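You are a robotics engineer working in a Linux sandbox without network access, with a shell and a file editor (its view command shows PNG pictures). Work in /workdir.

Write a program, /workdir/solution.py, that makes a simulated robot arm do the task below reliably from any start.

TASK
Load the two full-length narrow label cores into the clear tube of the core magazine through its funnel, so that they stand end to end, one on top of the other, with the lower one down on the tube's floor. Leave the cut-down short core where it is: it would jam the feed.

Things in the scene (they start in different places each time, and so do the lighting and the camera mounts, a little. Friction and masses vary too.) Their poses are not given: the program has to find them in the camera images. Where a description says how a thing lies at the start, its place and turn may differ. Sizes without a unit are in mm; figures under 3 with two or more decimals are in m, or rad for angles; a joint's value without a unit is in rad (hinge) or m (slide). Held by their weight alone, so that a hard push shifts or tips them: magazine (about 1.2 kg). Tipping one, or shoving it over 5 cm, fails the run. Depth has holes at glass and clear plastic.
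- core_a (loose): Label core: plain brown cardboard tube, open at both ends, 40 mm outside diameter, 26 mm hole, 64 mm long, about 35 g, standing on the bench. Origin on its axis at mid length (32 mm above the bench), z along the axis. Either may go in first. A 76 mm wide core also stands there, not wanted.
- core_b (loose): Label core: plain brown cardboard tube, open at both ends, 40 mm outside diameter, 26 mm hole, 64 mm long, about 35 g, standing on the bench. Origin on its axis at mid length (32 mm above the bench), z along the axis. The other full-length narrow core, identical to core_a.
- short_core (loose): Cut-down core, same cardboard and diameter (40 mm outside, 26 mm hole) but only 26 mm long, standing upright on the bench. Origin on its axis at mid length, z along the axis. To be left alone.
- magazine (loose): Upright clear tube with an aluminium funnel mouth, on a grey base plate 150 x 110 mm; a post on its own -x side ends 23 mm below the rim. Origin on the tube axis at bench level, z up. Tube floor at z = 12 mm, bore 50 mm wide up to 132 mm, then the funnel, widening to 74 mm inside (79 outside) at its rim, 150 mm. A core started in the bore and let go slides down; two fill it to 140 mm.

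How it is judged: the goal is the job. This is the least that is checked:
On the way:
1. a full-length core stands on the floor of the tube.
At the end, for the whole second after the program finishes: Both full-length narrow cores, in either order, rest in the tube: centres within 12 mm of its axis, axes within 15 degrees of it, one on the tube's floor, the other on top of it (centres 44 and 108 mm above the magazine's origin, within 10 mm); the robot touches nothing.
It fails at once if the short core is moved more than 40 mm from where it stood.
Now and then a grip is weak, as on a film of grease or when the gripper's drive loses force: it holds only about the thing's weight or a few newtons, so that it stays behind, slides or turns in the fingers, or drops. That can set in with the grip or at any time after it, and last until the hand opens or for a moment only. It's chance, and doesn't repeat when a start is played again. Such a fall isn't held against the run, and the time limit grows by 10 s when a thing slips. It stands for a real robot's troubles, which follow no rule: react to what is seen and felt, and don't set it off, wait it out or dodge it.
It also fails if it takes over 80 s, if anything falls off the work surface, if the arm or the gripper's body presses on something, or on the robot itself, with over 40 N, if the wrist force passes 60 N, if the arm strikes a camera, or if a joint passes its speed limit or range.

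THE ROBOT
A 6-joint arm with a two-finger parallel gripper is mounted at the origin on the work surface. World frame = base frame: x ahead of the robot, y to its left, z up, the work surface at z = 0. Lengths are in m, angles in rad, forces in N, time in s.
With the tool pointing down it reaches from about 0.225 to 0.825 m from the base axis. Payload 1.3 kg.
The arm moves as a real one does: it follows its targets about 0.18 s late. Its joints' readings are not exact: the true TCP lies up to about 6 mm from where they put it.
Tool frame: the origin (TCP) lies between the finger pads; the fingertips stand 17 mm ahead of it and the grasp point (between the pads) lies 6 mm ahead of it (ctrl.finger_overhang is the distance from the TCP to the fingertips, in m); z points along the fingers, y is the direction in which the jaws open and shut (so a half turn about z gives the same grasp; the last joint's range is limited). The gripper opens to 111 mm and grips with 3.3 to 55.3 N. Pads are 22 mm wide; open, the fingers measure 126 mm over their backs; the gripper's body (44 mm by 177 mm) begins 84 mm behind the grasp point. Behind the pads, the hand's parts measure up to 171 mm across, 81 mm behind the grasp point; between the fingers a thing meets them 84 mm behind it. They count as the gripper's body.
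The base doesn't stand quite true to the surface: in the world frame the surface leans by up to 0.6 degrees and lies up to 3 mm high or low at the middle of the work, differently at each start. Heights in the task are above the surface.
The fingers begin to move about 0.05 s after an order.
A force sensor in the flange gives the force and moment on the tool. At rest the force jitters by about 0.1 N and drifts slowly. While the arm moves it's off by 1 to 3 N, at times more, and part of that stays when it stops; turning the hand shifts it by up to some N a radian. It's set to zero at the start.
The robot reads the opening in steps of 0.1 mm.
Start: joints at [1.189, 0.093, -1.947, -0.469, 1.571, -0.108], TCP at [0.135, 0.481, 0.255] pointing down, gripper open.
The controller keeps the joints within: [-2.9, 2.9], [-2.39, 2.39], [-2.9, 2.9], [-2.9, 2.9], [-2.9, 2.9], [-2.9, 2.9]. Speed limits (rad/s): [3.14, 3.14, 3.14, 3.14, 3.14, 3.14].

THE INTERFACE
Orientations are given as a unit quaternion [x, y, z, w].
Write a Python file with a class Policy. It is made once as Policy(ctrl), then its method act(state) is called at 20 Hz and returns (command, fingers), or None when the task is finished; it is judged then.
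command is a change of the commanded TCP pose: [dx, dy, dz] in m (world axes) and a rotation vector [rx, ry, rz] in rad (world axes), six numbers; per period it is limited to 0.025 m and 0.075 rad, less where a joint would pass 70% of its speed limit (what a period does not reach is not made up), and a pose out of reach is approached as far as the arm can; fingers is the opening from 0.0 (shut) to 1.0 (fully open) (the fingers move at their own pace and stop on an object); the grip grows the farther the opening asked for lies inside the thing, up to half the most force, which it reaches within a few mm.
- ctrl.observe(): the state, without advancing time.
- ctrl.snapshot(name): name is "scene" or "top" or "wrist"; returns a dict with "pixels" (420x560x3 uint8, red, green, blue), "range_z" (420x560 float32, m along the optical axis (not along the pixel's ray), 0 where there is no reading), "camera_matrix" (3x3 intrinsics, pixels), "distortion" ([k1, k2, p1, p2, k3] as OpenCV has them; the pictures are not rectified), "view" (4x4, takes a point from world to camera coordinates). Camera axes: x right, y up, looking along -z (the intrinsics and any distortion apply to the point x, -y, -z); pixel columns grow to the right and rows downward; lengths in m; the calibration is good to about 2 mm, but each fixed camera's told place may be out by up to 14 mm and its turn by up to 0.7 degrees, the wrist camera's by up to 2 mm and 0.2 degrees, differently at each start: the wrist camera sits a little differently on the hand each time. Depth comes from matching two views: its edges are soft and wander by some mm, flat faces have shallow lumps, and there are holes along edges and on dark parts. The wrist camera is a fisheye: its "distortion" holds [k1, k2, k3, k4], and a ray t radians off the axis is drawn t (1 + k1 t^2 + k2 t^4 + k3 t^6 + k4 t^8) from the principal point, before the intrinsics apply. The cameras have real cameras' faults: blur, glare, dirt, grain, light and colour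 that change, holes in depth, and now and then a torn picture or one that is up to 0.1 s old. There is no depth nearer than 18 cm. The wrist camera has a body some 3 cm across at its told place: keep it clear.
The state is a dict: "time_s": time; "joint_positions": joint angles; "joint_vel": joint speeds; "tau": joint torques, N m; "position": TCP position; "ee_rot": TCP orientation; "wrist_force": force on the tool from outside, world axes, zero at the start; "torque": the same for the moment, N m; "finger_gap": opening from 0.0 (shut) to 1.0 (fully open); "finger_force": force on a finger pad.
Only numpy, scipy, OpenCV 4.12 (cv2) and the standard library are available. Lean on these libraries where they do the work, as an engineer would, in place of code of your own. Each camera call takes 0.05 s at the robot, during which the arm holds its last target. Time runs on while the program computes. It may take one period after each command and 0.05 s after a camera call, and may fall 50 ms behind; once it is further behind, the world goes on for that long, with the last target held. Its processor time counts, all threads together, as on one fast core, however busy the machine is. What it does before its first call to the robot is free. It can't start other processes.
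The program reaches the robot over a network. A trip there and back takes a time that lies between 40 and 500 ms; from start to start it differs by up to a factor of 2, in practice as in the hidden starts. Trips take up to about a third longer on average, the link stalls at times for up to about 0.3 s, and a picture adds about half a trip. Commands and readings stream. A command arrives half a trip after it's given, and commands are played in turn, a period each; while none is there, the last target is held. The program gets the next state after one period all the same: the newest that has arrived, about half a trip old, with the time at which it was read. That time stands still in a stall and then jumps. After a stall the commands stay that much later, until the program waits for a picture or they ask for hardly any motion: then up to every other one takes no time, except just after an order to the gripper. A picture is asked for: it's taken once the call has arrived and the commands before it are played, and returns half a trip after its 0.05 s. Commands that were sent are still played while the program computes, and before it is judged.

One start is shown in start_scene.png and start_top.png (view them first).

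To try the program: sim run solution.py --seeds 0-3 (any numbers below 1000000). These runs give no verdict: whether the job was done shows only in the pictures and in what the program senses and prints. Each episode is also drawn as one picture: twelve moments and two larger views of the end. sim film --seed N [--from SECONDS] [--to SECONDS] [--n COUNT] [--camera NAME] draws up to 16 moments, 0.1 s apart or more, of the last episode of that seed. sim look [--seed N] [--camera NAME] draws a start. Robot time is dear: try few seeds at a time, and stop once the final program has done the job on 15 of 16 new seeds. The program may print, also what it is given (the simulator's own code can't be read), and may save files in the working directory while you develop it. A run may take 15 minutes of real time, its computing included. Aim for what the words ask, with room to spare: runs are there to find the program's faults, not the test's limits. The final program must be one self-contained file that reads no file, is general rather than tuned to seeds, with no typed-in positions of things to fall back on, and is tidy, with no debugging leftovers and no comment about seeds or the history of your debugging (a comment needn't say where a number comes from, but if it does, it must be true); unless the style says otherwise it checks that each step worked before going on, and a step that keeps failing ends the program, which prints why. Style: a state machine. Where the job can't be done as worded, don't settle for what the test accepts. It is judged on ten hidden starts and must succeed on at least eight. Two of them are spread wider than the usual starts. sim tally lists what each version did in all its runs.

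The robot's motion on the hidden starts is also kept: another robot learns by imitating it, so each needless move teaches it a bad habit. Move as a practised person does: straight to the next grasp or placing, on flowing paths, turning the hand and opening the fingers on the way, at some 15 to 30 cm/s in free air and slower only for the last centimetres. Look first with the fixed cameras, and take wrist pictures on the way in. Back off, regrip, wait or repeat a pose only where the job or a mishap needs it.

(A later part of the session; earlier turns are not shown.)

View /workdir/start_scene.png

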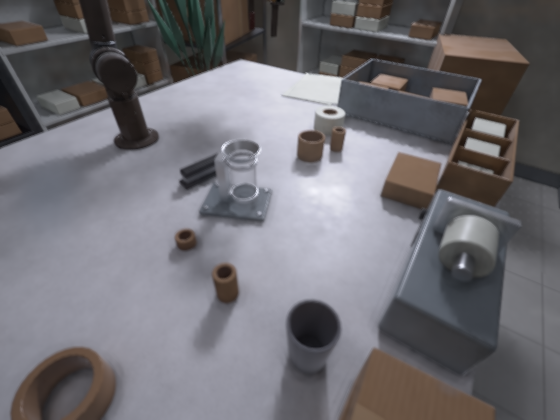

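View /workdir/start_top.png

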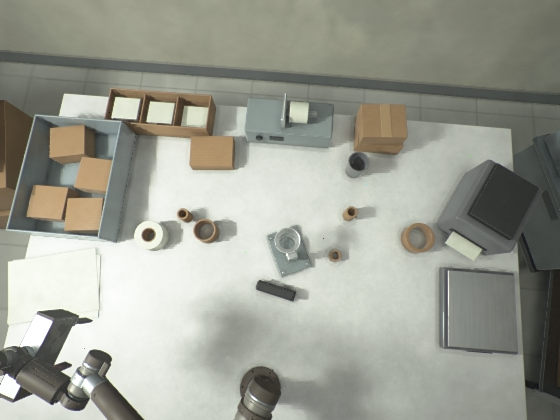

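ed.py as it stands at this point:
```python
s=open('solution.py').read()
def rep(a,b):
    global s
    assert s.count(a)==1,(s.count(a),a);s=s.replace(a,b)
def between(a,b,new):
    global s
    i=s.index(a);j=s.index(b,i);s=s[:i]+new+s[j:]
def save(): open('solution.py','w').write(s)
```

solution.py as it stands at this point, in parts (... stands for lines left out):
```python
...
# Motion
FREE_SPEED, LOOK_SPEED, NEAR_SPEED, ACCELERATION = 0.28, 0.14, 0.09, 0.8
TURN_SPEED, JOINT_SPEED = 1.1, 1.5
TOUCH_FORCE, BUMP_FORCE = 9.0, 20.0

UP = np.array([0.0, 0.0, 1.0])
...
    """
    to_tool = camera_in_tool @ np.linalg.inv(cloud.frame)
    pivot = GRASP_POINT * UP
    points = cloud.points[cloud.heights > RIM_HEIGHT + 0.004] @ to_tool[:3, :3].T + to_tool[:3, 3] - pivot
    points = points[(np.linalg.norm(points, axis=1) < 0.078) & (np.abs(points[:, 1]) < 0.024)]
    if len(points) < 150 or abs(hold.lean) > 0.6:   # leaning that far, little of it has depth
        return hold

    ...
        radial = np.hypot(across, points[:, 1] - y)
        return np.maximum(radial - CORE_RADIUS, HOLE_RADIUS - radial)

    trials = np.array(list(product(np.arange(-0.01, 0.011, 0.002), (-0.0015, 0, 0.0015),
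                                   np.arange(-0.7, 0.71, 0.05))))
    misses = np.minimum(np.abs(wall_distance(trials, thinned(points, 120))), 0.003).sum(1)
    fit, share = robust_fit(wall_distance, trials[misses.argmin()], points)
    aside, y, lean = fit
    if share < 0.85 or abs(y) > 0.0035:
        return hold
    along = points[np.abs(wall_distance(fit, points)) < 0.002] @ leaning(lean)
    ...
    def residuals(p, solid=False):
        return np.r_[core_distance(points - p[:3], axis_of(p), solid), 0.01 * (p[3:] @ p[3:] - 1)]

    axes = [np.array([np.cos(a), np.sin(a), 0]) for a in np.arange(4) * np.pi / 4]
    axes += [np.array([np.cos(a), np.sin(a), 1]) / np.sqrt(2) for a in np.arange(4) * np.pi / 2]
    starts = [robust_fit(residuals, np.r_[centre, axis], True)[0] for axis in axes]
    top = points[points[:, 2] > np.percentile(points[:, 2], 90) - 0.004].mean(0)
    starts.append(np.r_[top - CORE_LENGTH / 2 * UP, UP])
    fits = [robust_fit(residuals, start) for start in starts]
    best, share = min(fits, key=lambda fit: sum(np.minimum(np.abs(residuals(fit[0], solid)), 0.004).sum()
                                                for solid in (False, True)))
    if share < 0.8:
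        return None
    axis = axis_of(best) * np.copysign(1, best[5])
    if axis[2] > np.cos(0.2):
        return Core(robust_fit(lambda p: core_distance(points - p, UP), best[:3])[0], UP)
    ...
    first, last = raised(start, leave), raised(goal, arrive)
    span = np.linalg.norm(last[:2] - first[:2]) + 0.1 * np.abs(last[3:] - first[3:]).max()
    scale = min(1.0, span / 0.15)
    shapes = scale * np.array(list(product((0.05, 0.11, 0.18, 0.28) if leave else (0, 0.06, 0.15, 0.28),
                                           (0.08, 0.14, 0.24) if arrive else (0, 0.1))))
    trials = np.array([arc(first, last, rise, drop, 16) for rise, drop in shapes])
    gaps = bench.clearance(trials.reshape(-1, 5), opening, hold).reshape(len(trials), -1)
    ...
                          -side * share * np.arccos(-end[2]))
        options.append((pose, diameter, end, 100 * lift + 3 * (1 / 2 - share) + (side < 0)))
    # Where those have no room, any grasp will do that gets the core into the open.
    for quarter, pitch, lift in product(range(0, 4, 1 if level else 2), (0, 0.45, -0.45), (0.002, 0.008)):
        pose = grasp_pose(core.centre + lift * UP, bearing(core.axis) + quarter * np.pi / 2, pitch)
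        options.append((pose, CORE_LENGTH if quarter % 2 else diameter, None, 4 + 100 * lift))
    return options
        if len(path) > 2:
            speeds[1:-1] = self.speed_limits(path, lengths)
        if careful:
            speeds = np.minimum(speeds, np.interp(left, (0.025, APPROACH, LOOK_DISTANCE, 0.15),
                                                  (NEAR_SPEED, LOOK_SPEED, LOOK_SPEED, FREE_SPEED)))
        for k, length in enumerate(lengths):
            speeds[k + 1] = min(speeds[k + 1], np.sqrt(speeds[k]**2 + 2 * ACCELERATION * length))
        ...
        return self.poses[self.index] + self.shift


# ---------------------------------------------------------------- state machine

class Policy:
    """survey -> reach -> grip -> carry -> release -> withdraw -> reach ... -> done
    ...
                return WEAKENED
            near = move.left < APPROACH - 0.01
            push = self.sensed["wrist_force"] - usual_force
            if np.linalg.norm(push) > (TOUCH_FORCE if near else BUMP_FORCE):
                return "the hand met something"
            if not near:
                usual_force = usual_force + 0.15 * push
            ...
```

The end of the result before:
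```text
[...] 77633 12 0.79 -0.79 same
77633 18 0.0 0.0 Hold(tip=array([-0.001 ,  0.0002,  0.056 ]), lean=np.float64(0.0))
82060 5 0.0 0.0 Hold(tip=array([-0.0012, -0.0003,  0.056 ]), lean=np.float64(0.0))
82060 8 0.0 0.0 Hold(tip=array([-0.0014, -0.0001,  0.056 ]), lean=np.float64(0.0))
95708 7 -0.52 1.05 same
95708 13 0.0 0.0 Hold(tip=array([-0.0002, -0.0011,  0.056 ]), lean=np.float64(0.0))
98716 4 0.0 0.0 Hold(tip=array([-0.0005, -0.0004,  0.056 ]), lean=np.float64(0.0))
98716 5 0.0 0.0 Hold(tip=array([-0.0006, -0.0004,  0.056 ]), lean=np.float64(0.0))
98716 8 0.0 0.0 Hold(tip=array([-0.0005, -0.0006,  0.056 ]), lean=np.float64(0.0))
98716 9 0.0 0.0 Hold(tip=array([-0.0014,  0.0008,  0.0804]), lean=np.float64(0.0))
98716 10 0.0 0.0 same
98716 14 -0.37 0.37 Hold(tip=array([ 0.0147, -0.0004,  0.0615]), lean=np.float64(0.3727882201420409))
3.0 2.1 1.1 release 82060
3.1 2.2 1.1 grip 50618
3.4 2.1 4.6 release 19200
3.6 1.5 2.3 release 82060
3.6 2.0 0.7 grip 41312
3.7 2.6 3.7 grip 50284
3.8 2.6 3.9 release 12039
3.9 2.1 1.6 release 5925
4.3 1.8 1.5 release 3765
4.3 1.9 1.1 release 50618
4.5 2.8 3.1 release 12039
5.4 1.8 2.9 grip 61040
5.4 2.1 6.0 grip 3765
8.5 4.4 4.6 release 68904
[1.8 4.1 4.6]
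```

```bash
cd /workdir; python3 - <<'E'
from ed import *
rep("abs(y) > 0.0035","abs(y) > 0.005")
rep("(-0.0015, 0, 0.0015)","(-0.002, 0, 0.002)")
rep("TOUCH_FORCE, BUMP_FORCE = 9.0, 20.0","TOUCH_FORCE, BUMP_FORCE = 5.0, 15.0     # near the target and in free air, two readings running")
rep('''            if np.linalg.norm(push) > (TOUCH_FORCE if near else BUMP_FORCE):
                return''','''            pushed = pushed + 1 if np.linalg.norm(push) > (TOUCH_FORCE if near else BUMP_FORCE) else 0
            if pushed == 2:
                return''')
save()
E
sed -n '/^class Policy/,$p' solution.py; awk 'length>100' solution.py | wc -l; wc -l solution.py
```

```text
class Policy:
    """survey -> reach -> grip -> carry -> release -> withdraw -> reach ... -> done

    A mishap leads to `search`, and from there back to `reach`. Each state is a generator
    that yields the commanded pose once a period and returns the next state.
    """

    def __init__(self, ctrl):
        self.ctrl = ctrl
        self.cameras = {name: Camera(ctrl, name, stride)
                        for name, stride in (("top", 1), ("scene", 1), ("wrist", 2))}
        self.sensed = None              # newest robot state
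        self.pose = None                # commanded pose
        self.opening = FULL_OPENING     # commanded finger opening
        self.bench = None
        self.anchored = False           # whether the wrist camera has placed the map
        self.magazine = None
        self.waiting = []               # cores still to be loaded, the next one first
        self.core = None                # the core being fetched
        self.spots = []                 # where to look if it goes missing
        self.hold = None
        self.grasp = None
        self.camera_in_tool = None
        self.move = None
        self.loaded = 0
        self.failures = Counter()
        self.machine = self.run()

    def act(self, state):
        self.sensed = state
        if self.pose is None:
            heading = bearing(Rotation.from_quat(state["ee_rot"]).apply([1, 0, 0]))
            at_start = np.linalg.norm(state["position"] - START_TARGET) < 0.02
            self.pose = np.r_[START_TARGET if at_start else state["position"], heading, 0]
        pose = next(self.machine, None)
        if pose is None:
            return None
        turn = (orientation(pose) * orientation(self.pose).inv()).as_rotvec()
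        command = np.r_[pose[:3] - self.pose[:3], turn]
        self.pose = pose
        return command, self.opening / FULL_OPENING

    def run(self):
        state = self.survey
        try:
            while state is not None:
                state = yield from state()
        except GiveUp as reason:
            print(f"Stopped with {self.loaded} of {CORES_WANTED} cores loaded: {reason}.")
        else:
            print("Both cores stand in the tube.")

    # States

    def survey(self):
        """Map the bench with the fixed cameras and find the magazine and the cores."""
        self.bench = BenchMap(self.cameras["top"].look(), self.cameras["scene"].look())
        self.magazine, cores = self.bench.find_magazine(), self.bench.find_cores()
        if self.magazine is None or len(cores) < CORES_WANTED:
            self.note_failure("the magazine and two full-length cores were not all seen")
            yield self.pose
            return self.survey
        self.bench.separate(self.magazine, cores)
        self.waiting = sorted(cores, key=lambda core: np.linalg.norm(core.centre - self.pose[:3])
                              - np.linalg.norm(core.centre - self.magazine))
        self.plan_fetch(self.waiting[0], leave=0)
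        return self.reach

    def reach(self):
        """Go to the core, correcting the aim with the wrist camera on the way in."""
        self.core, self.opening = self.waiting.pop(0), self.grasp.opening
        self.spots = [self.core.centre]
        trouble = yield from self.approach(self.aim_at_core, tolerance=0.008)
        if trouble:
            self.note_failure(f"reaching for a core: {trouble}")
            return self.search
        return self.grip

    def grip(self):
        """Close the fingers and check that they hold a core firmly."""
        self.opening, self.hold = OPEN_GRIP, self.grasp.hold
        for tick in range(18):
            yield self.pose
            if tick == 3 and self.camera_in_tool is None:
                self.calibrate_wrist_camera()
            on_core = abs(self.gap() - self.grasp.width) < 0.004
            if on_core and self.sensed["finger_force"] > FIRM_GRIP:
                return self.carry if self.hold else self.set_aside
            if self.empty_handed():
                break
        if on_core:
            self.note_failure("the grip is weak")
            return self.reopen
        self.note_failure("the fingers did not close on a core")
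        return self.search

    def reopen(self):
        """Let go of a core that has not left its place, to grip it afresh."""
        yield from self.open_fingers(self.grasp.opening)
        return self.grip

    def carry(self):
        """Take the core to the funnel and start it in the bore."""
        self.plan_delivery()
        trouble = yield from self.approach(self.aim_at_funnel, tolerance=0.003, holding=True)
        if not trouble:
            return self.release
        tries = self.note_failure(f"carrying a core: {trouble}")
        if trouble in (SLIPPED, WEAKENED):
            self.spots = [self.sensed["position"], self.magazine]
            return self.search
        yield from self.rise(self.move.goal[2] + APPROACH + 0.02 - self.pose[2])
        return self.carry if tries % 2 else self.set_aside

    def set_aside(self):
        """Put a core that cannot be loaded as it is held in an open place, to grasp it anew."""
        self.note_failure("a core has to be set down and grasped anew")
        taken, slope = self.grasp.pose, self.core.axis[2]
        place = self.bench.open_place(self.pose)
        height = (plane_height(self.bench.plane, place) + 0.002
                  + CORE_RADIUS * np.sqrt(1 - slope**2) + CORE_LENGTH / 2 * slope)
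        goal = np.r_[place, taken[2] - self.core.centre[2] + height,
                     taken[3] + bearing(place) - bearing(taken), taken[4]]
        self.move = Move(plan_path(self.bench, self.pose, goal, self.grasp.opening,
                                   self.hold or Hold(0.035 * UP, 0), 0.03, 0.03), careful=True)
        yield from self.approach(None, tolerance=0.004, holding=True)
        self.spots = [self.sensed["position"], self.core.centre]
        yield from self.open_fingers(self.grasp.opening)
        return self.search

    def release(self):
        """Let the core slide down."""
        yield from self.open_fingers(OPEN_NARROW)
        return self.withdraw

    def withdraw(self):
        """Rise out of the funnel toward the next core and count the cores in the tube."""
        if abs(self.pose[4]) > 0.2:     # a pitched hand cannot see down the tube
            yield from self.go_above(self.magazine, leave=0.03)
            leave = 0
        else:
            leave = 0.04
        if self.waiting:
            start = self.pose[:3]
            self.plan_fetch(self.waiting[0], leave)
            while np.linalg.norm(self.pose[:3] - start) < 1.25 * leave:
                yield self.move.step()
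        else:
            yield from self.rise(1.5 * leave)
        if count_loaded(self.cameras["wrist"].look(), self.magazine) != self.loaded + 1:
            self.note_failure("the released core was not seen in its place")
            self.spots = [self.magazine]
            return self.search
        self.loaded += 1
        if self.loaded == CORES_WANTED:
            return None
        return self.reach if self.waiting else self.search

    def search(self):
        """Look for the missing core with the wrist camera: here first, then at each spot."""
        self.opening = max(self.opening, OPEN_WIDE)
        over_funnel = np.linalg.norm(self.pose[:2] - self.magazine[:2]) < 0.1
        yield from self.rise((RIM_HEIGHT if over_funnel else CORE_LENGTH) + 0.075 - self.pose[2])
        while True:
            core, cloud = yield from self.inspect()
            if self.loaded == CORES_WANTED:
                return None
            if core is not None or self.loaded + len(self.waiting) >= CORES_WANTED:
                break
            if not self.spots:
                return self.widen_search
            yield from self.go_above(self.spots.pop(0))
        self.spots = []
        if core is None:
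            self.plan_fetch(self.waiting[0], leave=0.01)
        else:
            self.waiting.insert(0, core)
            self.plan_fetch(core, leave=0, close_up=cloud.without(core))
        return self.reach

    def widen_search(self):
        """Ask the fixed cameras where to look; the second time, with the arm swung aside."""
        if self.note_failure("a core is missing") > 1:
            aside = bearing(self.pose) - np.copysign(0.8, bearing(self.pose))
            yield from self.go_above(0.45 * np.array([np.cos(aside), np.sin(aside), 0]))
        for name in ("top", "scene"):
            cloud = self.cameras[name].look()
            cloud.points[:, :2] += self.bench.shifts[name]
            for points in self.bench.new_things(cloud, self.waiting, self.magazine):
                spot = points.mean(0)
                if (0.2 < np.hypot(*spot[:2]) < REACH and spot[2] < 0.11
                        and all(np.linalg.norm(spot - other) > 0.06 for other in self.spots)):
                    self.spots.append(spot)
        self.spots = sorted(self.spots, key=lambda spot: spot[2])[:2] + [self.magazine]
        yield from self.go_above(self.spots.pop(0))
        return self.search

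    # Steps shared by the states

    def note_failure(self, what):
        print(f"{self.sensed['time_s']:.1f} s: {what}")
        self.failures[what] += 1
        if self.failures[what] >= MAX_TRIES:
            raise GiveUp(f"{what} ({MAX_TRIES} times)")
        return self.failures[what]

    def gap(self):
        return self.sensed["finger_gap"] * FULL_OPENING

    def empty_handed(self):
        return self.gap() < OPEN_GRIP + 0.005

    def open_fingers(self, opening):
        self.opening, clear = opening, min(self.gap() + 0.003, opening - 0.002)
        for _ in range(30):
            yield self.pose
            if self.gap() > clear:
                return
        raise GiveUp("the fingers do not open")

    def calibrate_wrist_camera(self):
        """Find the camera's place on the hand while the arm stands still."""
        view = self.ctrl.snapshot("wrist")["view"]
        state, tool = self.ctrl.observe(), np.eye(4)
        tool[:3, :3] = Rotation.from_quat(state["ee_rot"]).as_matrix()
        tool[:3, 3] = state["position"]
        self.camera_in_tool = np.linalg.inv(view @ tool)

    def plan_fetch(self, core, leave, close_up=None):
        self.bench.set_obstacles(self.waiting[1:], close_up)
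        self.grasp = plan_grasp(self.bench, core, self.pose, bearing(self.magazine))
        if self.grasp is None:
            raise GiveUp("there is no room for the hand at a core")
        self.move = Move(plan_path(self.bench, self.pose, self.grasp.pose, self.grasp.opening,
                                   None, leave, APPROACH), careful=True)

    def plan_delivery(self):
        outward = bearing(self.magazine)
        headings = np.r_[self.pose[3], outward + np.arange(-2.4, 2.41, 0.1)]
        poses = np.array([release_pose(self.magazine, self.hold, h) for h in headings])
        costs = pose_costs(self.bench, raised(poses, 0.03), self.pose, OPEN_NARROW, outward)
        if np.isinf(costs.min()):
            raise GiveUp("the funnel is out of reach")
        leave = 0.02 if self.pose[2] < RIM_HEIGHT + APPROACH else 0
        self.move = Move(plan_path(self.bench, self.pose, poses[costs.argmin()], 2 * CORE_RADIUS,
                                   self.hold, leave, APPROACH), careful=True)

    def aim_at_core(self):
        """Re-aim at the core from a wrist picture; how far the goal moved, None if unseen."""
        cloud = self.cameras["wrist"].look()
        centre = sight_core(cloud, self.core)
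        if centre is None:
            return None
        shift = centre - self.core.centre
        self.bench.plane = cloud.plane
        if not self.anchored:
            self.anchored = True
            self.bench.move(shift[:2])
            for point, height in [(self.magazine, 0)] + [(core.centre, CORE_LENGTH / 2)
                                                         for core in self.waiting]:
                point[:] = *(point + shift)[:2], plane_height(cloud.plane, point) + height
        self.core = self.core._replace(centre=centre)
        self.move.aim_at(self.move.goal + np.r_[shift, 0, 0])
        return np.linalg.norm(shift)

    def aim_at_funnel(self):
        """Re-aim the held core at the funnel; how far the goal moved, None if unseen."""
        cloud = self.cameras["wrist"].look()
        magazine = sight_magazine(cloud, self.magazine)
        if magazine is None:
            return None
        self.magazine, before = magazine, self.move.goal
        self.hold = sight_hold(cloud, self.camera_in_tool, self.hold)
        self.move.aim_at(release_pose(magazine, self.hold, before[3]))
        return np.linalg.norm((self.move.goal - before)[:3])

    def approach(self, aim, tolerance, holding=False):
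        """Play the move, going down its last stretch only once pictures confirm the aim.

        Returns what went wrong, or None on arrival.
        """
        move, confirmed, sightings, since_look, waited = self.move, aim is None, [], np.inf, 0
        usual_force, start = self.sensed["wrist_force"], self.sensed["position"]
        while True:
            if holding and self.empty_handed():
                return SLIPPED
            if (holding and self.sensed["finger_force"] < FIRM_GRIP / 2 and move.index < 10
                    and self.sensed["position"][2] < min(start[2] + 0.003, RIM_HEIGHT)):
                return WEAKENED
            near = move.left < APPROACH - 0.01
            push = self.sensed["wrist_force"] - usual_force
            pushed = pushed + 1 if np.linalg.norm(push) > (TOUCH_FORCE if near else BUMP_FORCE) else 0
            if pushed == 2:
                return "the hand met something"
            if not near:
                usual_force = usual_force + 0.15 * push
            if not confirmed and move.left < LOOK_DISTANCE and since_look >= 4:
                if len(sightings) == 5:
                    return "the target was not seen where it was expected"
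                change, since_look = aim(), 0
                sightings.append(change)
                if change is not None:
                    confirmed = change < AGREEMENT
                else:   # a core held askew hides the funnel from close by
                    confirmed = holding and any(sightings)
            since_look += 1
            if move.finished:
                miss = move.goal[:3] - self.sensed["position"]
                if np.linalg.norm(miss) < tolerance:
                    return None
                waited += 1
                if waited > 45:
                    return "the arm did not arrive"
                if waited % 20 == 0:    # the arm's target has drifted from the commanded pose
                    self.pose = self.pose - np.r_[miss, 0, 0]
                    move.shift = move.shift - np.r_[miss, 0, 0]
            ready = confirmed and move.correction_left < AGREEMENT
            yield move.step(advance=ready or move.left > APPROACH)

    def inspect(self):
        """Count the loaded cores and wait for a stray one in view to come to rest.

        Returns that core, or None, and the last wrist cloud.
        """
        previous = self.core
        for _ in range(8):
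            for _ in range(5):
                yield self.pose
            cloud = self.cameras["wrist"].look()
            magazine = sight_magazine(cloud, self.magazine)
            if magazine is not None:
                self.magazine = magazine
                self.loaded = max(self.loaded, count_loaded(cloud, magazine) or 0)
            if self.loaded + len(self.waiting) >= CORES_WANTED:
                break
            things = self.bench.new_things(cloud, self.waiting, self.magazine)
            things.sort(key=lambda points: np.linalg.norm(points[0, :2] - self.pose[:2]))
            fits = (fit_loose_core(points, cloud.frame[:3, 3]) for points in things[:3])
            core = next((fit for fit in fits if fit is not None), None)
            if core is None and previous is None:
                break
            if core and previous and np.linalg.norm(core.centre - previous.centre) < 0.004:
                return core, cloud
            previous = core
        return None, cloud

    def go_above(self, spot, leave=0.0):
        """Bring the wrist camera over a spot, with the tool pointing down."""
        radius = np.clip(np.hypot(*spot[:2]) - 0.04, 0.3, REACH - 0.05)
        angle = bearing(spot)
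        goal = np.array([radius * np.cos(angle), radius * np.sin(angle), SEARCH_HEIGHT, angle, 0])
        self.bench.set_obstacles(self.waiting)
        yield from self.play(plan_path(self.bench, self.pose, goal, self.opening, None, leave, 0))

    def rise(self, height):
        if height > 0.002:
            yield from self.play(np.linspace(self.pose, raised(self.pose, height), 20))

    def play(self, path):
        move = Move(path)
        while not move.finished:
            yield move.step()
7
1020 solution.py
```

```bash
cd /workdir; python3 - <<'E'
from ed import *
between("    def grip(self)","    def reopen",'''    def grip(self):
        """Close the fingers and check that they hold a core firmly."""
        self.opening, self.hold = OPEN_GRIP, self.grasp.hold
        started = self.now()
        while self.now() < started + 0.9 and not self.empty_handed():
            yield self.pose
            if self.camera_in_tool is None and self.gap() < self.grasp.opening - 0.003:
                self.calibrate_wrist_camera()
            if self.on_core() and self.sensed["finger_force"] > FIRM_GRIP:
                return self.carry if self.hold else self.set_aside
        if self.on_core():
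            self.note_failure("the grip is weak")
            return self.reopen
        self.note_failure("the fingers did not close on a core")
        return self.search

''')
rep('''    def gap(self):''','''    def now(self):
        return self.sensed["time_s"]

    def gap(self):''')
rep('''    def empty_handed(self):''','''    def on_core(self):
        return abs(self.gap() - self.grasp.width) < 0.004

    def empty_handed(self):''')
rep("{self.sensed['time_s']:.1f}","{self.now():.1f}")
rep("for _ in range(30):","for _ in range(40):")
between("    def approach(self","    def inspect",'''    def approach(self, aim, tolerance, holding=False):
        """Play the move, going down its last stretch only once pictures confirm the aim.

        Returns what went wrong, or None on arrival.
        """
        move, guard = self.move, ForceGuard(self.sensed["wrist_force"])
        lift_off = min(self.sensed["position"][2] + 0.003, RIM_HEIGHT)
        confirmed, changes, since_look = aim is None, [], np.inf
        deadline, corrected = np.inf, False
        while True:
            if holding and self.empty_handed():
                return SLIPPED
            if (holding and move.index < 10 and self.sensed["position"][2] < lift_off
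                    and self.sensed["finger_force"] < FIRM_GRIP / 2):
                return WEAKENED
            if guard.tripped(self.sensed["wrist_force"], near=move.left < APPROACH - 0.01):
                return "the hand met something"

            if not confirmed and move.left < LOOK_DISTANCE and since_look >= 4:
                if len(changes) > MAX_TRIES:
                    return "the target was not seen where it was expected"
                changes.append(aim())
                since_look = 0
                if changes[-1] is not None:
                    confirmed = changes[-1] < AGREEMENT
                else:   # from close by, the held core can hide a funnel that was seen before
                    confirmed = holding and any(changes)
            since_look += 1

            if move.finished:
                miss = np.r_[move.goal[:3] - self.sensed["position"], 0, 0]
                if np.linalg.norm(miss) < tolerance:
                    return None
                deadline = min(deadline, self.now() + 1.0)
                if self.now() > deadline:
                    if corrected:
                        return "the arm did not arrive"
                    # The arm's own target lags the commanded pose: make up the difference.
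                    self.pose, move.shift = self.pose - miss, move.shift - miss
                    deadline, corrected = np.inf, True
            ready = confirmed and move.correction_left < AGREEMENT
            yield move.step(advance=ready or move.left > APPROACH)

''')
rep('''# ---------------------------------------------------------------- state machine
''','''class ForceGuard:
    """Notices contact: a wrist force that stays away from its recent value in free air."""

    def __init__(self, force):
        self.usual, self.strikes = force, 0

    def tripped(self, force, near):
        push = force - self.usual
        if not near:
            self.usual = self.usual + 0.15 * push
        limit = TOUCH_FORCE if near else BUMP_FORCE
        self.strikes = self.strikes + 1 if np.linalg.norm(push) > limit else 0
        return self.strikes >= 2


# ---------------------------------------------------------------- state machine
''')
rep("     # near the target and in free air, two readings running","     # near the target, in free air")
rep("tolerance=0.003","tolerance=0.004")
rep('''    A mishap leads to `search`, and from there back to `reach`. Each state is a generator
    that yields the commanded pose once a period and returns the next state.''','''    A weak grip leads to `reopen`, a lost core to `search` and `widen_search`, and a core
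    that cannot be loaded as it is held to `set_aside`. Each state is a generator that
    yields the commanded pose once a period and returns the next state.''')
rep("def plan_fetch(self, core, leave, close_up=None):\n","def plan_fetch(self, leave, close_up=None):\n        \"\"\"Plan the grasp of the first waiting core and the move to it.\"\"\"\n")
rep("plan_grasp(self.bench, core, self.pose","plan_grasp(self.bench, self.waiting[0], self.pose")
import ed
ed.s=ed.s.replace("self.plan_fetch(self.waiting[0], ","self.plan_fetch(").replace("self.plan_fetch(core, ","self.plan_fetch(")
rep("    def plan_delivery(self):\n","    def plan_delivery(self):\n        \"\"\"Plan the move that brings the held core into the funnel.\"\"\"\n")
rep('''        self.pose = None                # commanded pose''','''        self.pose = None                # commanded pose''')
rep('''    shapes = scale * np.array(list(product((0.05, 0.11, 0.18, 0.28) if leave else (0, 0.06, 0.15, 0.28),
                                           (0.08, 0.14, 0.24) if arrive else (0, 0.1))))''','''    rises = (0.05, 0.11, 0.18, 0.28) if leave else (0, 0.06, 0.15, 0.28)
    drops = (0.08, 0.14, 0.24) if arrive else (0, 0.1)
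    shapes = scale * np.array(list(product(rises, drops)))''')
between("    best, share = min(fits","    if share < 0.8:\n        return None\n    axis",'''    best, share = min(fits, key=lambda fit: misfit(fit[0]))
''')
rep('''    axes = [np.array([np.cos(a), np.sin(a), 0])''','''    def misfit(p):
        return np.minimum(np.abs([residuals(p), residuals(p, solid=True)]), 0.004).sum()

    axes = [np.array([np.cos(a), np.sin(a), 0])''')
rep('''    points = cloud.points[cloud.heights > RIM_HEIGHT + 0.004] @ to_tool[:3, :3].T + to_tool[:3, 3] - pivot
''','''    points = cloud.points[cloud.heights > RIM_HEIGHT + 0.004]
    points = points @ to_tool[:3, :3].T + to_tool[:3, 3] - pivot
''')
rep('''    for quarter, pitch, lift in product(range(0, 4, 1 if level else 2), (0, 0.45, -0.45), (0.002, 0.008)):
''','''    quarters = (0, 1, 2, 3) if level else (0, 2)
    for quarter, pitch, lift in product(quarters, (0, 0.45, -0.45), (0.002, 0.008)):
''')
rep('''            speeds = np.minimum(speeds, np.interp(left, (0.025, APPROACH, LOOK_DISTANCE, 0.15),
                                                  (NEAR_SPEED, LOOK_SPEED, LOOK_SPEED, FREE_SPEED)))''','''            easing = np.interp(left, (0.025, APPROACH, LOOK_DISTANCE, 0.15),
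                               (NEAR_SPEED, LOOK_SPEED, LOOK_SPEED, FREE_SPEED))
            speeds = np.minimum(speeds, easing)''')
save()
E
sed -n '1,/^class Move/p' solution.py; awk 'length>100' solution.py
```

```text
"""Load the two full-length narrow label cores into the magazine.

The fixed cameras give a height map with the funnel and the cores in it. The wrist camera
refines each target on the way in, measures how the core sits in the hand and checks the
tube after each release. A core that slips is searched for and picked up as it lies.

A hand pose is (x, y, z, heading, pitch), with the jaw axis always level. At pitch 0 the
tool points down and its x axis, the camera's side, points along the heading.
"""
from collections import Counter, namedtuple
from itertools import product

import cv2
import numpy as np
from scipy.optimize import least_squares
from scipy.spatial.transform import Rotation

# Things
CORE_RADIUS, HOLE_RADIUS, CORE_LENGTH = 0.020, 0.013, 0.064
TUBE_FLOOR = 0.012
BORE_RADIUS, BORE_TOP = 0.025, 0.132
RIM_RADIUS, RIM_HEIGHT = 0.037, 0.150
CORES_WANTED = 2

# Robot (link lengths fitted to its joint and TCP readings)
PERIOD = 0.05
START_TARGET = np.array([0.135, 0.481, 0.255])
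SHOULDER_HEIGHT, UPPER_ARM, FOREARM = 0.206, 0.4106, 0.3373
WRIST_LINK, WRIST_OFFSET, TOOL_LENGTH = 0.1582, 0.0537, 0.2068
REACH = 0.825
FULL_OPENING, GRASP_POINT, FINGERTIP, PAD_HALF_WIDTH = 0.111, 0.006, 0.017, 0.011
WRIST_CAMERA = (0.080, 0.013, -0.148)

# Grasping and placing
OPEN_WIDE, OPEN_NARROW, OPEN_GRIP = 0.068, 0.053, 0.028     # around a core's diameter
FIRM_GRIP = 8.0
GRIP_DEPTH = 0.014          # grasp point to the gripped end of the core
INSERT_DEPTH = 0.034        # lower end of the core below the rim at release
APPROACH = 0.055            # straight, vertical end of a move
LOOK_DISTANCE = 0.095       # path left when the wrist camera first looks
AGREEMENT = 0.006           # a sighting this near the last estimate confirms it
SEARCH_HEIGHT = 0.25
MAX_TRIES = 4

# Motion
FREE_SPEED, LOOK_SPEED, NEAR_SPEED, ACCELERATION = 0.28, 0.14, 0.09, 0.8
TURN_SPEED, JOINT_SPEED = 1.1, 1.5
TOUCH_FORCE, BUMP_FORCE = 5.0, 15.0     # near the target, in free air

UP = np.array([0.0, 0.0, 1.0])

Core = namedtuple("Core", "centre axis")
Hold = namedtuple("Hold", "tip lean")   # tool frame: the core's free end, its angle about y
Grasp = namedtuple("Grasp", "pose width opening hold")  # no hold: only good for moving the core


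SLIPPED, WEAKENED = "it slipped out of the fingers", "the grip went weak before the lift"


class GiveUp(Exception):
    """A step keeps failing."""


# ---------------------------------------------------------------- robot geometry

def wrap(angle):
    return (angle + np.pi) % (2 * np.pi) - np.pi


def bearing(point):
    return np.arctan2(point[..., 1], point[..., 0])


def orientation(pose):
    """Tool rotation of one pose or of an array of poses."""
    angles = np.stack([pose[..., 3], pose[..., 4], np.full_like(pose[..., 3], np.pi)], -1)
    return Rotation.from_euler("ZYX", angles)


def leaning(angle):
    """Tool-frame direction turned by an angle from the fingers toward the camera's side."""
    return np.array([np.sin(angle), 0.0, np.cos(angle)])


def arm_posture(poses):
    """Joint angles, points along the wrist and forearm, and feasibility of each pose."""
    axes = orientation(poses).as_matrix()
    wrist = poses[:, :3] - TOOL_LENGTH * axes[:, :, 2]
    radius = np.maximum(np.hypot(wrist[:, 0], wrist[:, 1]), WRIST_OFFSET)
    q1 = bearing(wrist) - np.arcsin(WRIST_OFFSET / radius)
    out = np.c_[np.cos(q1), np.sin(q1), np.zeros_like(q1)]
    side = np.cross(UP, out)

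    def dot(a, b):
        return (a * b).sum(-1)

    def in_plane(angle):
        return np.sin(angle)[:, None] * out + np.cos(angle)[:, None] * UP

    link_angle = np.pi / 2 + np.arctan2(-dot(axes[:, :, 2], out), -axes[:, 2, 2])
    link = in_plane(link_angle)
    joint4 = wrist - WRIST_LINK * link - WRIST_OFFSET * side
    ahead, above = dot(joint4, out), joint4[:, 2] - SHOULDER_HEIGHT
    cos_elbow = (ahead**2 + above**2 - UPPER_ARM**2 - FOREARM**2) / (2 * UPPER_ARM * FOREARM)
    bend = np.arccos(np.clip(cos_elbow, -1, 1))
    q2 = np.arctan2(ahead, above) - np.arctan2(FOREARM * np.sin(bend),
                                               UPPER_ARM + FOREARM * np.cos(bend))
    q5 = np.arccos(-dot(axes[:, :, 2], side))
    q6 = np.arctan2(-dot(link, axes[:, :, 1]), dot(link, axes[:, :, 0]))
    joints = np.c_[q1, q2, -bend, link_angle - q2 - bend, q5, q6]
    feasible = ((bend > 0.3) & (np.abs(joints[:, 2:]) < 2.7).all(1)
                & (np.abs(q5 - np.pi / 2) < 1.1) & (joints[:, 3] > -2.3))
    points = np.stack([wrist, wrist - 0.5 * WRIST_LINK * link, joint4,
                       joint4 - 0.1 * in_plane(q2 + bend)], 1)
    return joints, points, feasible


def hand_spheres(opening, hold):
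    """Rows of (x, y, z, radius) in the tool frame that cover the hand and what it holds."""
    spheres = [(x, y * (opening / 2 + 0.004), z, 0.005)
               for x, y, z in product((-0.006, 0.006), (-1, 1), (0.012, -0.005))]
    spheres += [(0, y * (opening / 2 + 0.006), z, 0.012)
                for y, z in product((-1, 1), (-0.025, -0.045, -0.065))]
    spheres += [(x, y, z, 0.012) for x, y, z in
                product((-0.012, 0.012), np.linspace(-0.08, 0.08, 7), (-0.087, -0.15))]
    spheres += [(*WRIST_CAMERA, 0.024), (0.05, 0, WRIST_CAMERA[2], 0.02)]
    if hold is not None:
        spheres += [(*(hold.tip - back * leaning(hold.lean)), 0.024) for back in (0.012, 0.04)]
    return np.array(spheres)


# ---------------------------------------------------------------- perception

class Camera:
    """Turns snapshots into point clouds."""

    def __init__(self, ctrl, name, stride):
        self.ctrl, self.name, self.stride = ctrl, name, stride
        self.rays = None

    def look(self):
        shot = self.ctrl.snapshot(self.name)
        depth = shot["range_z"][::self.stride, ::self.stride]
        if self.rays is None:
            rows, cols = np.indices(depth.shape) * float(self.stride)
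            pixels = np.stack([cols, rows], -1).reshape(-1, 1, 2)
            lens = cv2.fisheye if len(shot["distortion"]) == 4 else cv2
            flat = lens.undistortPoints(pixels, shot["camera_matrix"],
                                        np.asarray(shot["distortion"], float))[:, 0]
            self.rays = np.c_[flat[:, 0], -flat[:, 1], -np.ones(len(flat))]
        valid = depth.ravel() > 0
        frame = np.linalg.inv(shot["view"])
        points = (self.rays[valid] * depth.ravel()[valid, None]) @ frame[:3, :3].T + frame[:3, 3]
        return Cloud(points, frame)


class Cloud:
    """World points, their heights above the bench, and the frame of the camera."""

    def __init__(self, points, frame):
        self.points, self.frame = points, frame
        self.plane = self.fit_bench()
        self.heights = points[:, 2] - plane_height(self.plane, points)

    def fit_bench(self):
        sample = self.points[::13]
        sample = sample[(np.abs(sample[:, 2]) < 0.04) & (np.hypot(*sample[:, :2].T) < REACH)]
        if len(sample) < 50:
            return np.zeros(3)
        design = np.c_[sample[:, :2], np.ones(len(sample))]
        plane = np.array([0, 0, np.median(sample[:, 2])])
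        for band in (0.02, 0.01, 0.006, 0.004):
            near = np.abs(design @ plane - sample[:, 2]) < band
            plane = np.linalg.lstsq(design[near], sample[near, 2], rcond=None)[0]
        return plane

    def within(self, centre, radius):
        return np.hypot(*(self.points[:, :2] - centre[:2]).T) < radius

    def without(self, core):
        """The cloud with a core, and the soft edges around it, pressed flat."""
        cloud = Cloud(self.points, self.frame)
        cloud.heights[core_distance(self.points - core.centre, core.axis) < 0.013] = 0
        return cloud


def upright(core):
    return core.axis[2] == 1


def plane_height(plane, points):
    return points[..., :2] @ plane[:2] + plane[2]


def thinned(points, count):
    return points[::max(1, len(points) // count)]


def core_distance(offsets, axis, solid=False):
    """Signed distance from a core's surface of points given relative to its centre.

    Fitting the core as a solid first keeps its outside from being taken for its inside.
    """
    along = offsets @ axis
    radial = np.sqrt(np.maximum((offsets**2).sum(-1) - along**2, 0))
    wall = radial - CORE_RADIUS if solid else np.maximum(radial - CORE_RADIUS, HOLE_RADIUS - radial)
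    end = np.abs(along) - CORE_LENGTH / 2
    return np.hypot(np.maximum(wall, 0), np.maximum(end, 0)) + np.minimum(np.maximum(wall, end), 0)


def funnel_distance(offsets):
    """Signed distance from the funnel's cone of points given relative to the magazine."""
    slope = np.array([RIM_RADIUS - BORE_RADIUS, RIM_HEIGHT - BORE_TOP])
    profile = np.stack([np.hypot(offsets[..., 0], offsets[..., 1]) - BORE_RADIUS,
                        offsets[..., 2] - BORE_TOP], -1)
    foot = np.clip(profile @ slope / (slope @ slope), 0, 1)[..., None] * slope
    return np.linalg.norm(profile - foot, axis=-1) * np.sign(profile @ [slope[1], -slope[0]])


def robust_fit(residuals, start, *args):
    """Parameters of the best fit and the share of points that lie on the model."""
    fit = least_squares(lambda change: residuals(start + change, *args), np.zeros(len(start)),
                        loss="cauchy", f_scale=0.001, x_scale="jac", max_nfev=20)
    return start + fit.x, np.mean(np.abs(fit.fun) < 0.0025)


def locate(points, distance, guess):
    """Position near a guess at which a shape fits the points, or None."""
    if len(points) < 80:
        return None
    steps = np.arange(-0.032, 0.033, 0.004)
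    trials = guess + np.array(list(product(steps, steps, [0])))
    misses = np.abs(distance(thinned(points, 100) - trials[:, None]))
    start = trials[np.minimum(misses, 0.005).sum(1).argmin()]
    points = thinned(points[np.abs(distance(points - start)) < 0.009], 300)
    if len(points) < 80:
        return None
    position, share = robust_fit(lambda p: distance(points - p), start)
    return position if share > 0.8 else None


def sight_core(cloud, core):
    """The centre of a core that is expected in about a known pose, or None."""
    guess, bench = core.centre.copy(), plane_height(cloud.plane, core.centre)
    if upright(core) and guess[2] < CORE_LENGTH / 2 + 0.009:
        guess[2] = bench + CORE_LENGTH / 2
    mask = cloud.within(guess, 0.06) & (cloud.points[:, 2] > guess[2] - 0.002)
    return locate(cloud.points[mask], lambda offsets: core_distance(offsets, core.axis), guess)


def sight_magazine(cloud, guess):
    """The magazine's origin, from its funnel, or None."""
    mask = (cloud.within(guess, 0.075) & (cloud.heights > BORE_TOP + 0.002)
            & (cloud.heights < RIM_HEIGHT + 0.005))
    guess = np.r_[guess[:2], plane_height(cloud.plane, guess)]
    magazine = locate(cloud.points[mask], funnel_distance, guess)
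    if magazine is None:
        return None
    offsets = cloud.points[mask] - magazine
    sectors, _ = np.histogram(bearing(offsets[np.abs(funnel_distance(offsets)) < 0.002]),
                              12, (-np.pi, np.pi))
    return magazine if (sectors > 10).sum() >= 5 else None


def sight_hold(cloud, camera_in_tool, hold):
    """How the core sits in the fingers; the expected hold if too little of it is seen.

    Between flat pads it can only slide, and turn about the jaw axis.
    """
    to_tool = camera_in_tool @ np.linalg.inv(cloud.frame)
    pivot = GRASP_POINT * UP
    points = cloud.points[cloud.heights > RIM_HEIGHT + 0.004]
    points = points @ to_tool[:3, :3].T + to_tool[:3, 3] - pivot
    points = points[(np.linalg.norm(points, axis=1) < 0.078) & (np.abs(points[:, 1]) < 0.024)]
    if len(points) < 150 or abs(hold.lean) > 0.6:   # leaning that far, little of it has depth
        return hold

    def wall_distance(p, points):
        aside, y, lean = np.moveaxis(p, -1, 0)[..., None]
        across = points[:, 0] * np.cos(lean) - points[:, 2] * np.sin(lean) - aside
        radial = np.hypot(across, points[:, 1] - y)
        return np.maximum(radial - CORE_RADIUS, HOLE_RADIUS - radial)

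    trials = np.array(list(product(np.arange(-0.01, 0.011, 0.002), (-0.002, 0, 0.002),
                                   np.arange(-0.7, 0.71, 0.05))))
    misses = np.minimum(np.abs(wall_distance(trials, thinned(points, 120))), 0.003).sum(1)
    fit, share = robust_fit(wall_distance, trials[misses.argmin()], points)
    aside, y, lean = fit
    if share < 0.85 or abs(y) > 0.005:
        return hold
    along = points[np.abs(wall_distance(fit, points)) < 0.002] @ leaning(lean)
    length = np.percentile(along, 95) + 0.004       # depth rounds off the core's lower edge
    length = max(length, CORE_LENGTH - GRIP_DEPTH)
    tip = pivot + aside * leaning(lean + np.pi / 2) + [0, y, 0] + length * leaning(lean)
    return Hold(tip, lean if abs(lean - hold.lean) > 0.08 else hold.lean)


def fit_loose_core(points, eye):
    """The pose of a whole core, however it lies, that explains the points, or None."""
    points = thinned(points, 200)
    middle = points.mean(0)
    centre = middle + 0.012 * (middle - eye) / np.linalg.norm(middle - eye)

    def axis_of(p):
        return p[3:] / np.linalg.norm(p[3:])

    def residuals(p, solid=False):
        return np.r_[core_distance(points - p[:3], axis_of(p), solid), 0.01 * (p[3:] @ p[3:] - 1)]

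    def misfit(p):
        return np.minimum(np.abs([residuals(p), residuals(p, solid=True)]), 0.004).sum()

    axes = [np.array([np.cos(a), np.sin(a), 0]) for a in np.arange(4) * np.pi / 4]
    axes += [np.array([np.cos(a), np.sin(a), 1]) / np.sqrt(2) for a in np.arange(4) * np.pi / 2]
    starts = [robust_fit(residuals, np.r_[centre, axis], True)[0] for axis in axes]
    top = points[points[:, 2] > np.percentile(points[:, 2], 90) - 0.004].mean(0)
    starts.append(np.r_[top - CORE_LENGTH / 2 * UP, UP])
    fits = [robust_fit(residuals, start) for start in starts]
    best, share = min(fits, key=lambda fit: misfit(fit[0]))
    if share < 0.8:
        return None
    axis = axis_of(best) * np.copysign(1, best[5])
    if axis[2] > np.cos(0.2):
        return Core(robust_fit(lambda p: core_distance(points - p, UP), best[:3])[0], UP)
    low, high = np.percentile((points - best[:3]) @ axis, [1, 99])
    return Core(best[:3], axis) if high - low > 0.7 * CORE_LENGTH else None


def count_loaded(cloud, magazine):
    """How many cores stand in the tube; None if the funnel is blocked or the view unclear."""
    heights = cloud.points[cloud.within(magazine, BORE_RADIUS - 0.003), 2] - magazine[2]
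    if (heights > RIM_HEIGHT - 0.002).sum() > 20:
        return None
    for count, least in ((2, 100), (1, 20), (0, 20)):
        if (np.abs(heights - TUBE_FLOOR - count * CORE_LENGTH) < 0.005).sum() > least:
            return count
    return None


class BenchMap:
    """Heights of everything on the bench, on a grid, and clearances from it."""

    CELL, SHAPE, CEILING = 0.004, (280, 380), 0.225
    LEVELS = np.arange(0.007, 0.22, 0.012)

    def __init__(self, top, scene):
        self.origin = np.array([-0.12, -0.76])
        self.plane = np.zeros(3)
        self.raw = self.rasterise(top)
        scene_shift = self.align(scene)
        self.raw = np.where(self.raw >= 0, self.raw, self.rasterise(scene, scene_shift))
        self.origin = self.origin - scene_shift / 2
        self.shifts = {"top": -scene_shift / 2, "scene": scene_shift / 2}
        self.fixed = self.smoothed(self.raw)
        self.fixed[self.fixed < 0.013] = 0
        self.camera = scene.frame[:3, 3]
        self.distances = None

    def move(self, shift):
        self.origin = self.origin + shift
        self.shifts = {name: old + shift for name, old in self.shifts.items()}

    def cells(self, points):
        index = np.rint((points[..., :2] - self.origin) / self.CELL).astype(int)
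        return (np.clip(index[..., 0], 0, self.SHAPE[0] - 1),
                np.clip(index[..., 1], 0, self.SHAPE[1] - 1))

    def places(self):
        return self.origin + self.CELL * np.moveaxis(np.indices(self.SHAPE), 0, -1)

    def rasterise(self, cloud, shift=0.0):
        """Greatest height in each cell; -1 where nothing was seen."""
        keep = (cloud.heights > -0.03) & (cloud.heights < self.CEILING)
        grid = np.full(self.SHAPE, -1, np.float32)
        np.maximum.at(grid, self.cells(cloud.points[keep, :2] + shift),
                      np.maximum(cloud.heights[keep], 0).astype(np.float32))
        return grid

    @staticmethod
    def smoothed(grid):
        filled = np.where(grid >= 0, grid, cv2.dilate(grid, np.ones((3, 3))))
        return np.maximum(cv2.medianBlur(filled, 3), 0)

    def align(self, cloud):
        """The shift that lays another camera's cloud onto the map."""
        margin = 14
        ours, theirs = (cv2.GaussianBlur(np.minimum(self.smoothed(grid), 0.06), (0, 0), 1)
                        for grid in (self.raw, self.rasterise(cloud)))
        inner = (slice(margin, -margin),) * 2
        seen = (self.rasterise(cloud) >= 0) & (np.linalg.norm(self.places(), axis=-1) < REACH)
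        errors = cv2.matchTemplate(ours, theirs[inner], cv2.TM_SQDIFF,
                                   mask=seen[inner].astype(np.float32))
        return (np.array(cv2.minMaxLoc(errors)[2][::-1]) - margin) * self.CELL

    def share(self, low, high, inner, outer):
        """Around each cell, the share of a ring whose height lies between low and high."""
        size = int(outer / self.CELL) + 1
        radius = np.hypot(*np.mgrid[-size:size + 1, -size:size + 1]) * self.CELL
        ring = ((radius >= inner) & (radius <= outer)).astype(np.float32)
        hits, seen = (cv2.filter2D(mask.astype(np.float32), -1, ring / ring.sum())
                      for mask in ((self.raw > low) & (self.raw < high), self.raw >= 0))
        return hits / np.maximum(seen, 0.5)

    def peaks(self, score, count, least):
        places = self.places()
        score = np.where(np.linalg.norm(places, axis=-1) < REACH, score, 0)
        found = []
        while len(found) < count and score.max() > least:
            found.append(places[np.unravel_index(score.argmax(), self.SHAPE)])
            score[np.linalg.norm(places - found[-1], axis=-1) < 1.8 * CORE_RADIUS] = 0
        return found

    def find_cores(self):
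        score = self.share(0.042, 0.078, 0.011, 0.020) - self.share(0.035, 1, 0.027, 0.035)
        return [Core(np.r_[xy, CORE_LENGTH / 2], UP) for xy in self.peaks(score, CORES_WANTED, 0.62)]

    def find_magazine(self):
        score = (self.share(0.125, 0.165, 0.027, 0.039) - self.share(0.135, 1, 0.047, 0.06)
                 - self.share(0.125, 1, 0, 0.018))
        found = self.peaks(score, 1, 0.55)
        return np.r_[found[0], 0] if found else None

    def stamp(self, grid, centre, radius, height):
        row, col = self.cells(centre)
        cv2.circle(grid, (int(col), int(row)), round(radius / self.CELL), height, -1)

    def separate(self, magazine, cores):
        """Leave only the scenery in the fixed map: no cores, no specks, a solid magazine."""
        for core in cores:
            self.stamp(self.fixed, core.centre, CORE_RADIUS + 0.008, 0)
        _, labels, stats, _ = cv2.connectedComponentsWithStats((self.fixed > 0).astype(np.uint8))
        self.fixed[stats[labels, cv2.CC_STAT_AREA] < 35] = 0
        self.stamp(self.fixed, magazine, RIM_RADIUS + 0.004, RIM_HEIGHT)

    def scenery(self, cores):
        grid = self.fixed.copy()
        for core in cores:
            self.stamp(grid, core.centre, CORE_RADIUS, CORE_LENGTH)
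        return grid

    def new_things(self, cloud, cores, magazine):
        """Point sets of core-sized things, other than the scenery and the known cores."""
        cells = self.cells(cloud.points)
        known = cv2.dilate(self.scenery(cores), np.ones((3, 3)))[cells]
        in_funnel = cloud.within(magazine, 0.06) & (cloud.heights > BORE_TOP)
        in_funnel[in_funnel] = funnel_distance(cloud.points[in_funnel] - magazine) < -0.005
        new = ((cloud.heights > known + 0.017) | in_funnel) & (cloud.heights < self.CEILING)
        mask = np.zeros(self.SHAPE, np.uint8)
        mask[cells[0][new], cells[1][new]] = 1
        bore = cv2.getStructuringElement(cv2.MORPH_ELLIPSE, (9, 9))
        mask = cv2.morphologyEx(mask, cv2.MORPH_CLOSE, bore)
        thick = cv2.morphologyEx(mask, cv2.MORPH_OPEN, np.ones((3, 3)))
        count, labels, stats, _ = cv2.connectedComponentsWithStats(thick)
        things = [cloud.points[new & (labels[cells] == label)] for label in range(1, count)
                  if 35 < stats[label, cv2.CC_STAT_AREA] < 400]
        return [points for points in things if len(points) > 40]

    def set_obstacles(self, cores, close_up=None):
        """Prepare clearance queries against the scenery, the given cores and a wrist cloud."""
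        grid = self.scenery(cores)
        if close_up is not None:
            grid = np.maximum(grid, self.smoothed(self.rasterise(close_up)))
        self.distances = self.CELL * (np.stack(
            [cv2.distanceTransform((grid < level).astype(np.uint8), cv2.DIST_L2, 3)
             for level in self.LEVELS], -1) - np.float32(0.5))

    def open_place(self, near):
        """A place on the bench with room around it, easy to reach and not far away."""
        places = self.places()
        radius = np.linalg.norm(places, axis=-1)
        score = (np.minimum(self.distances[..., 1], 0.12)
                 - 0.3 * np.linalg.norm(places - near[:2], axis=-1))
        score[(radius < 0.4) | (radius > 0.62) | (np.abs(bearing(places)) > 0.9)] = -np.inf
        return places[np.unravel_index(score.argmax(), self.SHAPE)]

    def clearance(self, poses, opening, hold=None):
        """Least distance from hand and wrist to any obstacle; negative out of the arm's range."""
        _, arm, feasible = arm_posture(poses)
        hand = hand_spheres(opening, hold)
        centres = poses[:, None, :3] + hand[:, :3] @ orientation(poses).as_matrix().swapaxes(1, 2)
        centres = np.concatenate([centres, arm], 1)
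        radii = np.r_[hand[:, 3], 0.05, 0.05, 0.075, 0.07]
        heights = (centres[..., 2] - plane_height(self.plane, centres)).astype(np.float32)
        above = np.maximum(heights[..., None] - (self.LEVELS + 0.006).astype(np.float32), 0)
        gaps = np.sqrt((self.distances[self.cells(centres)]**2 + above**2).min(-1))
        gaps = np.minimum(gaps, np.linalg.norm(centres - self.camera, axis=-1) - 0.08)
        gaps = np.where(radii > 0.015, np.minimum(gaps, heights), gaps)
        return np.where(feasible, (gaps - radii).min(1), -0.1)


# ---------------------------------------------------------------- planning

def arc(start, goal, rise, drop, count):
    """Poses along a curve that leaves upward and arrives from above, turning on the way."""
    t = np.linspace(0, 1, count)[:, None]
    weights = np.c_[(1 - t)**3, 3 * t * (1 - t)**2, 3 * t**2 * (1 - t), t**3]
    lift = np.r_[UP, 0, 0]
    return weights @ np.array([start, start + rise * lift, goal + drop * lift, goal])


def raised(pose, height):
    return pose + np.r_[height * UP, 0, 0]


def plan_path(bench, start, goal, opening, hold, leave, arrive):
    """The shortest clear arc between a straight way out and a straight way in."""
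    first, last = raised(start, leave), raised(goal, arrive)
    span = np.linalg.norm(last[:2] - first[:2]) + 0.1 * np.abs(last[3:] - first[3:]).max()
    scale = min(1.0, span / 0.15)
    rises = (0.05, 0.11, 0.18, 0.28) if leave else (0, 0.06, 0.15, 0.28)
    drops = (0.08, 0.14, 0.24) if arrive else (0, 0.1)
    shapes = scale * np.array(list(product(rises, drops)))
    trials = np.array([arc(first, last, rise, drop, 16) for rise, drop in shapes])
    gaps = bench.clearance(trials.reshape(-1, 5), opening, hold).reshape(len(trials), -1)
    lengths = np.linalg.norm(np.diff(trials[..., :3], axis=1), axis=-1).sum(1)
    rise, drop = shapes[(lengths + 5 * np.maximum(0.025 - gaps, 0).sum(1)).argmin()]
    return np.vstack([np.linspace(start, first, 10), arc(first, last, rise, drop, 80),
                      np.linspace(last, goal, 20)])


def facing(pose):
    """The same pose with its heading counted within a half turn of straight outward."""
    return np.r_[pose[:3], bearing(pose) + wrap(pose[3] - bearing(pose)), pose[4]]


def pose_costs(bench, poses, now, opening, outward):
    """Low for poses with room around the hand that need little turning; infinite if blocked."""
    gaps = np.minimum(bench.clearance(poses, opening), bench.clearance(raised(poses, 0.03), opening))
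    vertical = np.abs(poses[:, 4]) < 0.2
    costs = (0.5 * np.abs(poses[:, 3:] - now[3:]).sum(1)
             + vertical * np.maximum(np.abs(poses[:, 3] - outward) - 0.3, 0)
             + 200 * np.maximum(0.014 - gaps, 0) + 30 * np.maximum(0.03 - gaps, 0))
    return np.where(gaps > -0.004, costs, np.inf)


def grasp_pose(point, heading, pitch):
    pose = np.r_[point, heading, pitch]
    pose[:3] -= orientation(pose).apply(GRASP_POINT * UP)
    return facing(pose)


def grasp_options(core, headings):
    """Candidates as (pose, width between the pads, free end or None, drawback)."""
    inset, diameter = CORE_LENGTH / 2 - GRIP_DEPTH, 2 * CORE_RADIUS
    if upright(core):
        return [(grasp_pose(core.centre + inset * UP, heading, 0), diameter, -UP, 0)
                for heading in headings]
    # Taken near one end with the hand pitched, a lying core comes upright as the hand
    # pitches the other way. Deep grasps are best, and those the camera sees past later.
    level = core.axis[2] < 0.3
    options = []
    for end, side, share, lift in product([-core.axis, core.axis][:1 + level], (1, -1),
                                          (1 / 2, 1 / 3), (0.002, 0.009)):
        pose = grasp_pose(core.centre - inset * end + lift * UP, bearing(side * end),
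                          -side * share * np.arccos(-end[2]))
        options.append((pose, diameter, end, 100 * lift + 3 * (1 / 2 - share) + (side < 0)))
    # Where those have no room, any grasp will do that gets the core into the open.
    quarters = (0, 1, 2, 3) if level else (0, 2)
    for quarter, pitch, lift in product(quarters, (0, 0.45, -0.45), (0.002, 0.008)):
        pose = grasp_pose(core.centre + lift * UP, bearing(core.axis) + quarter * np.pi / 2, pitch)
        options.append((pose, CORE_LENGTH if quarter % 2 else diameter, None, 4 + 100 * lift))
    return options


def plan_grasp(bench, core, now, outward):
    """The best grasp of a core; None if there is no room for the hand."""
    options = grasp_options(core, np.r_[now[3], outward + np.arange(-1.8, 1.81, 0.1)])
    poses, widths, free_ends, drawbacks = zip(*options)
    best, grasp = np.inf, None
    for width, (rank, play) in product(set(widths), enumerate((OPEN_WIDE, OPEN_NARROW))):
        opening = width + play - 2 * CORE_RADIUS
        costs = pose_costs(bench, np.array(poses), now, opening, outward) + drawbacks + rank
        costs[np.array(widths) != width] = np.inf
        index = costs.argmin()
        if costs[index] < best:
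            hold = expected_hold(poses[index], core, free_ends[index])
            best, grasp = costs[index], Grasp(poses[index], width, opening, hold)
    return grasp


def expected_hold(pose, core, free_end):
    if free_end is None:
        return None
    tip, axis = orientation(pose).inv().apply(
        [core.centre + CORE_LENGTH / 2 * free_end - pose[:3], free_end])
    return Hold(tip, np.arctan2(axis[0], axis[2]))


def release_pose(magazine, hold, heading):
    """The pose with the core upright and started in the bore, and the fingers above the rim."""
    pose = np.r_[0, 0, 0, heading, hold.lean]
    tip = orientation(pose).apply(hold.tip)
    fingers_below = FINGERTIP * np.cos(hold.lean) + PAD_HALF_WIDTH * abs(np.sin(hold.lean))
    height = RIM_HEIGHT + max(-tip[2] - INSERT_DEPTH, fingers_below + 0.003)
    pose[:3] = magazine + [-tip[0], -tip[1], height]
    return pose


class Move:
        return [Core(np.r_[xy, CORE_LENGTH / 2], UP) for xy in self.peaks(score, CORES_WANTED, 0.62)]
    gaps = np.minimum(bench.clearance(poses, opening), bench.clearance(raised(poses, 0.03), opening))
```

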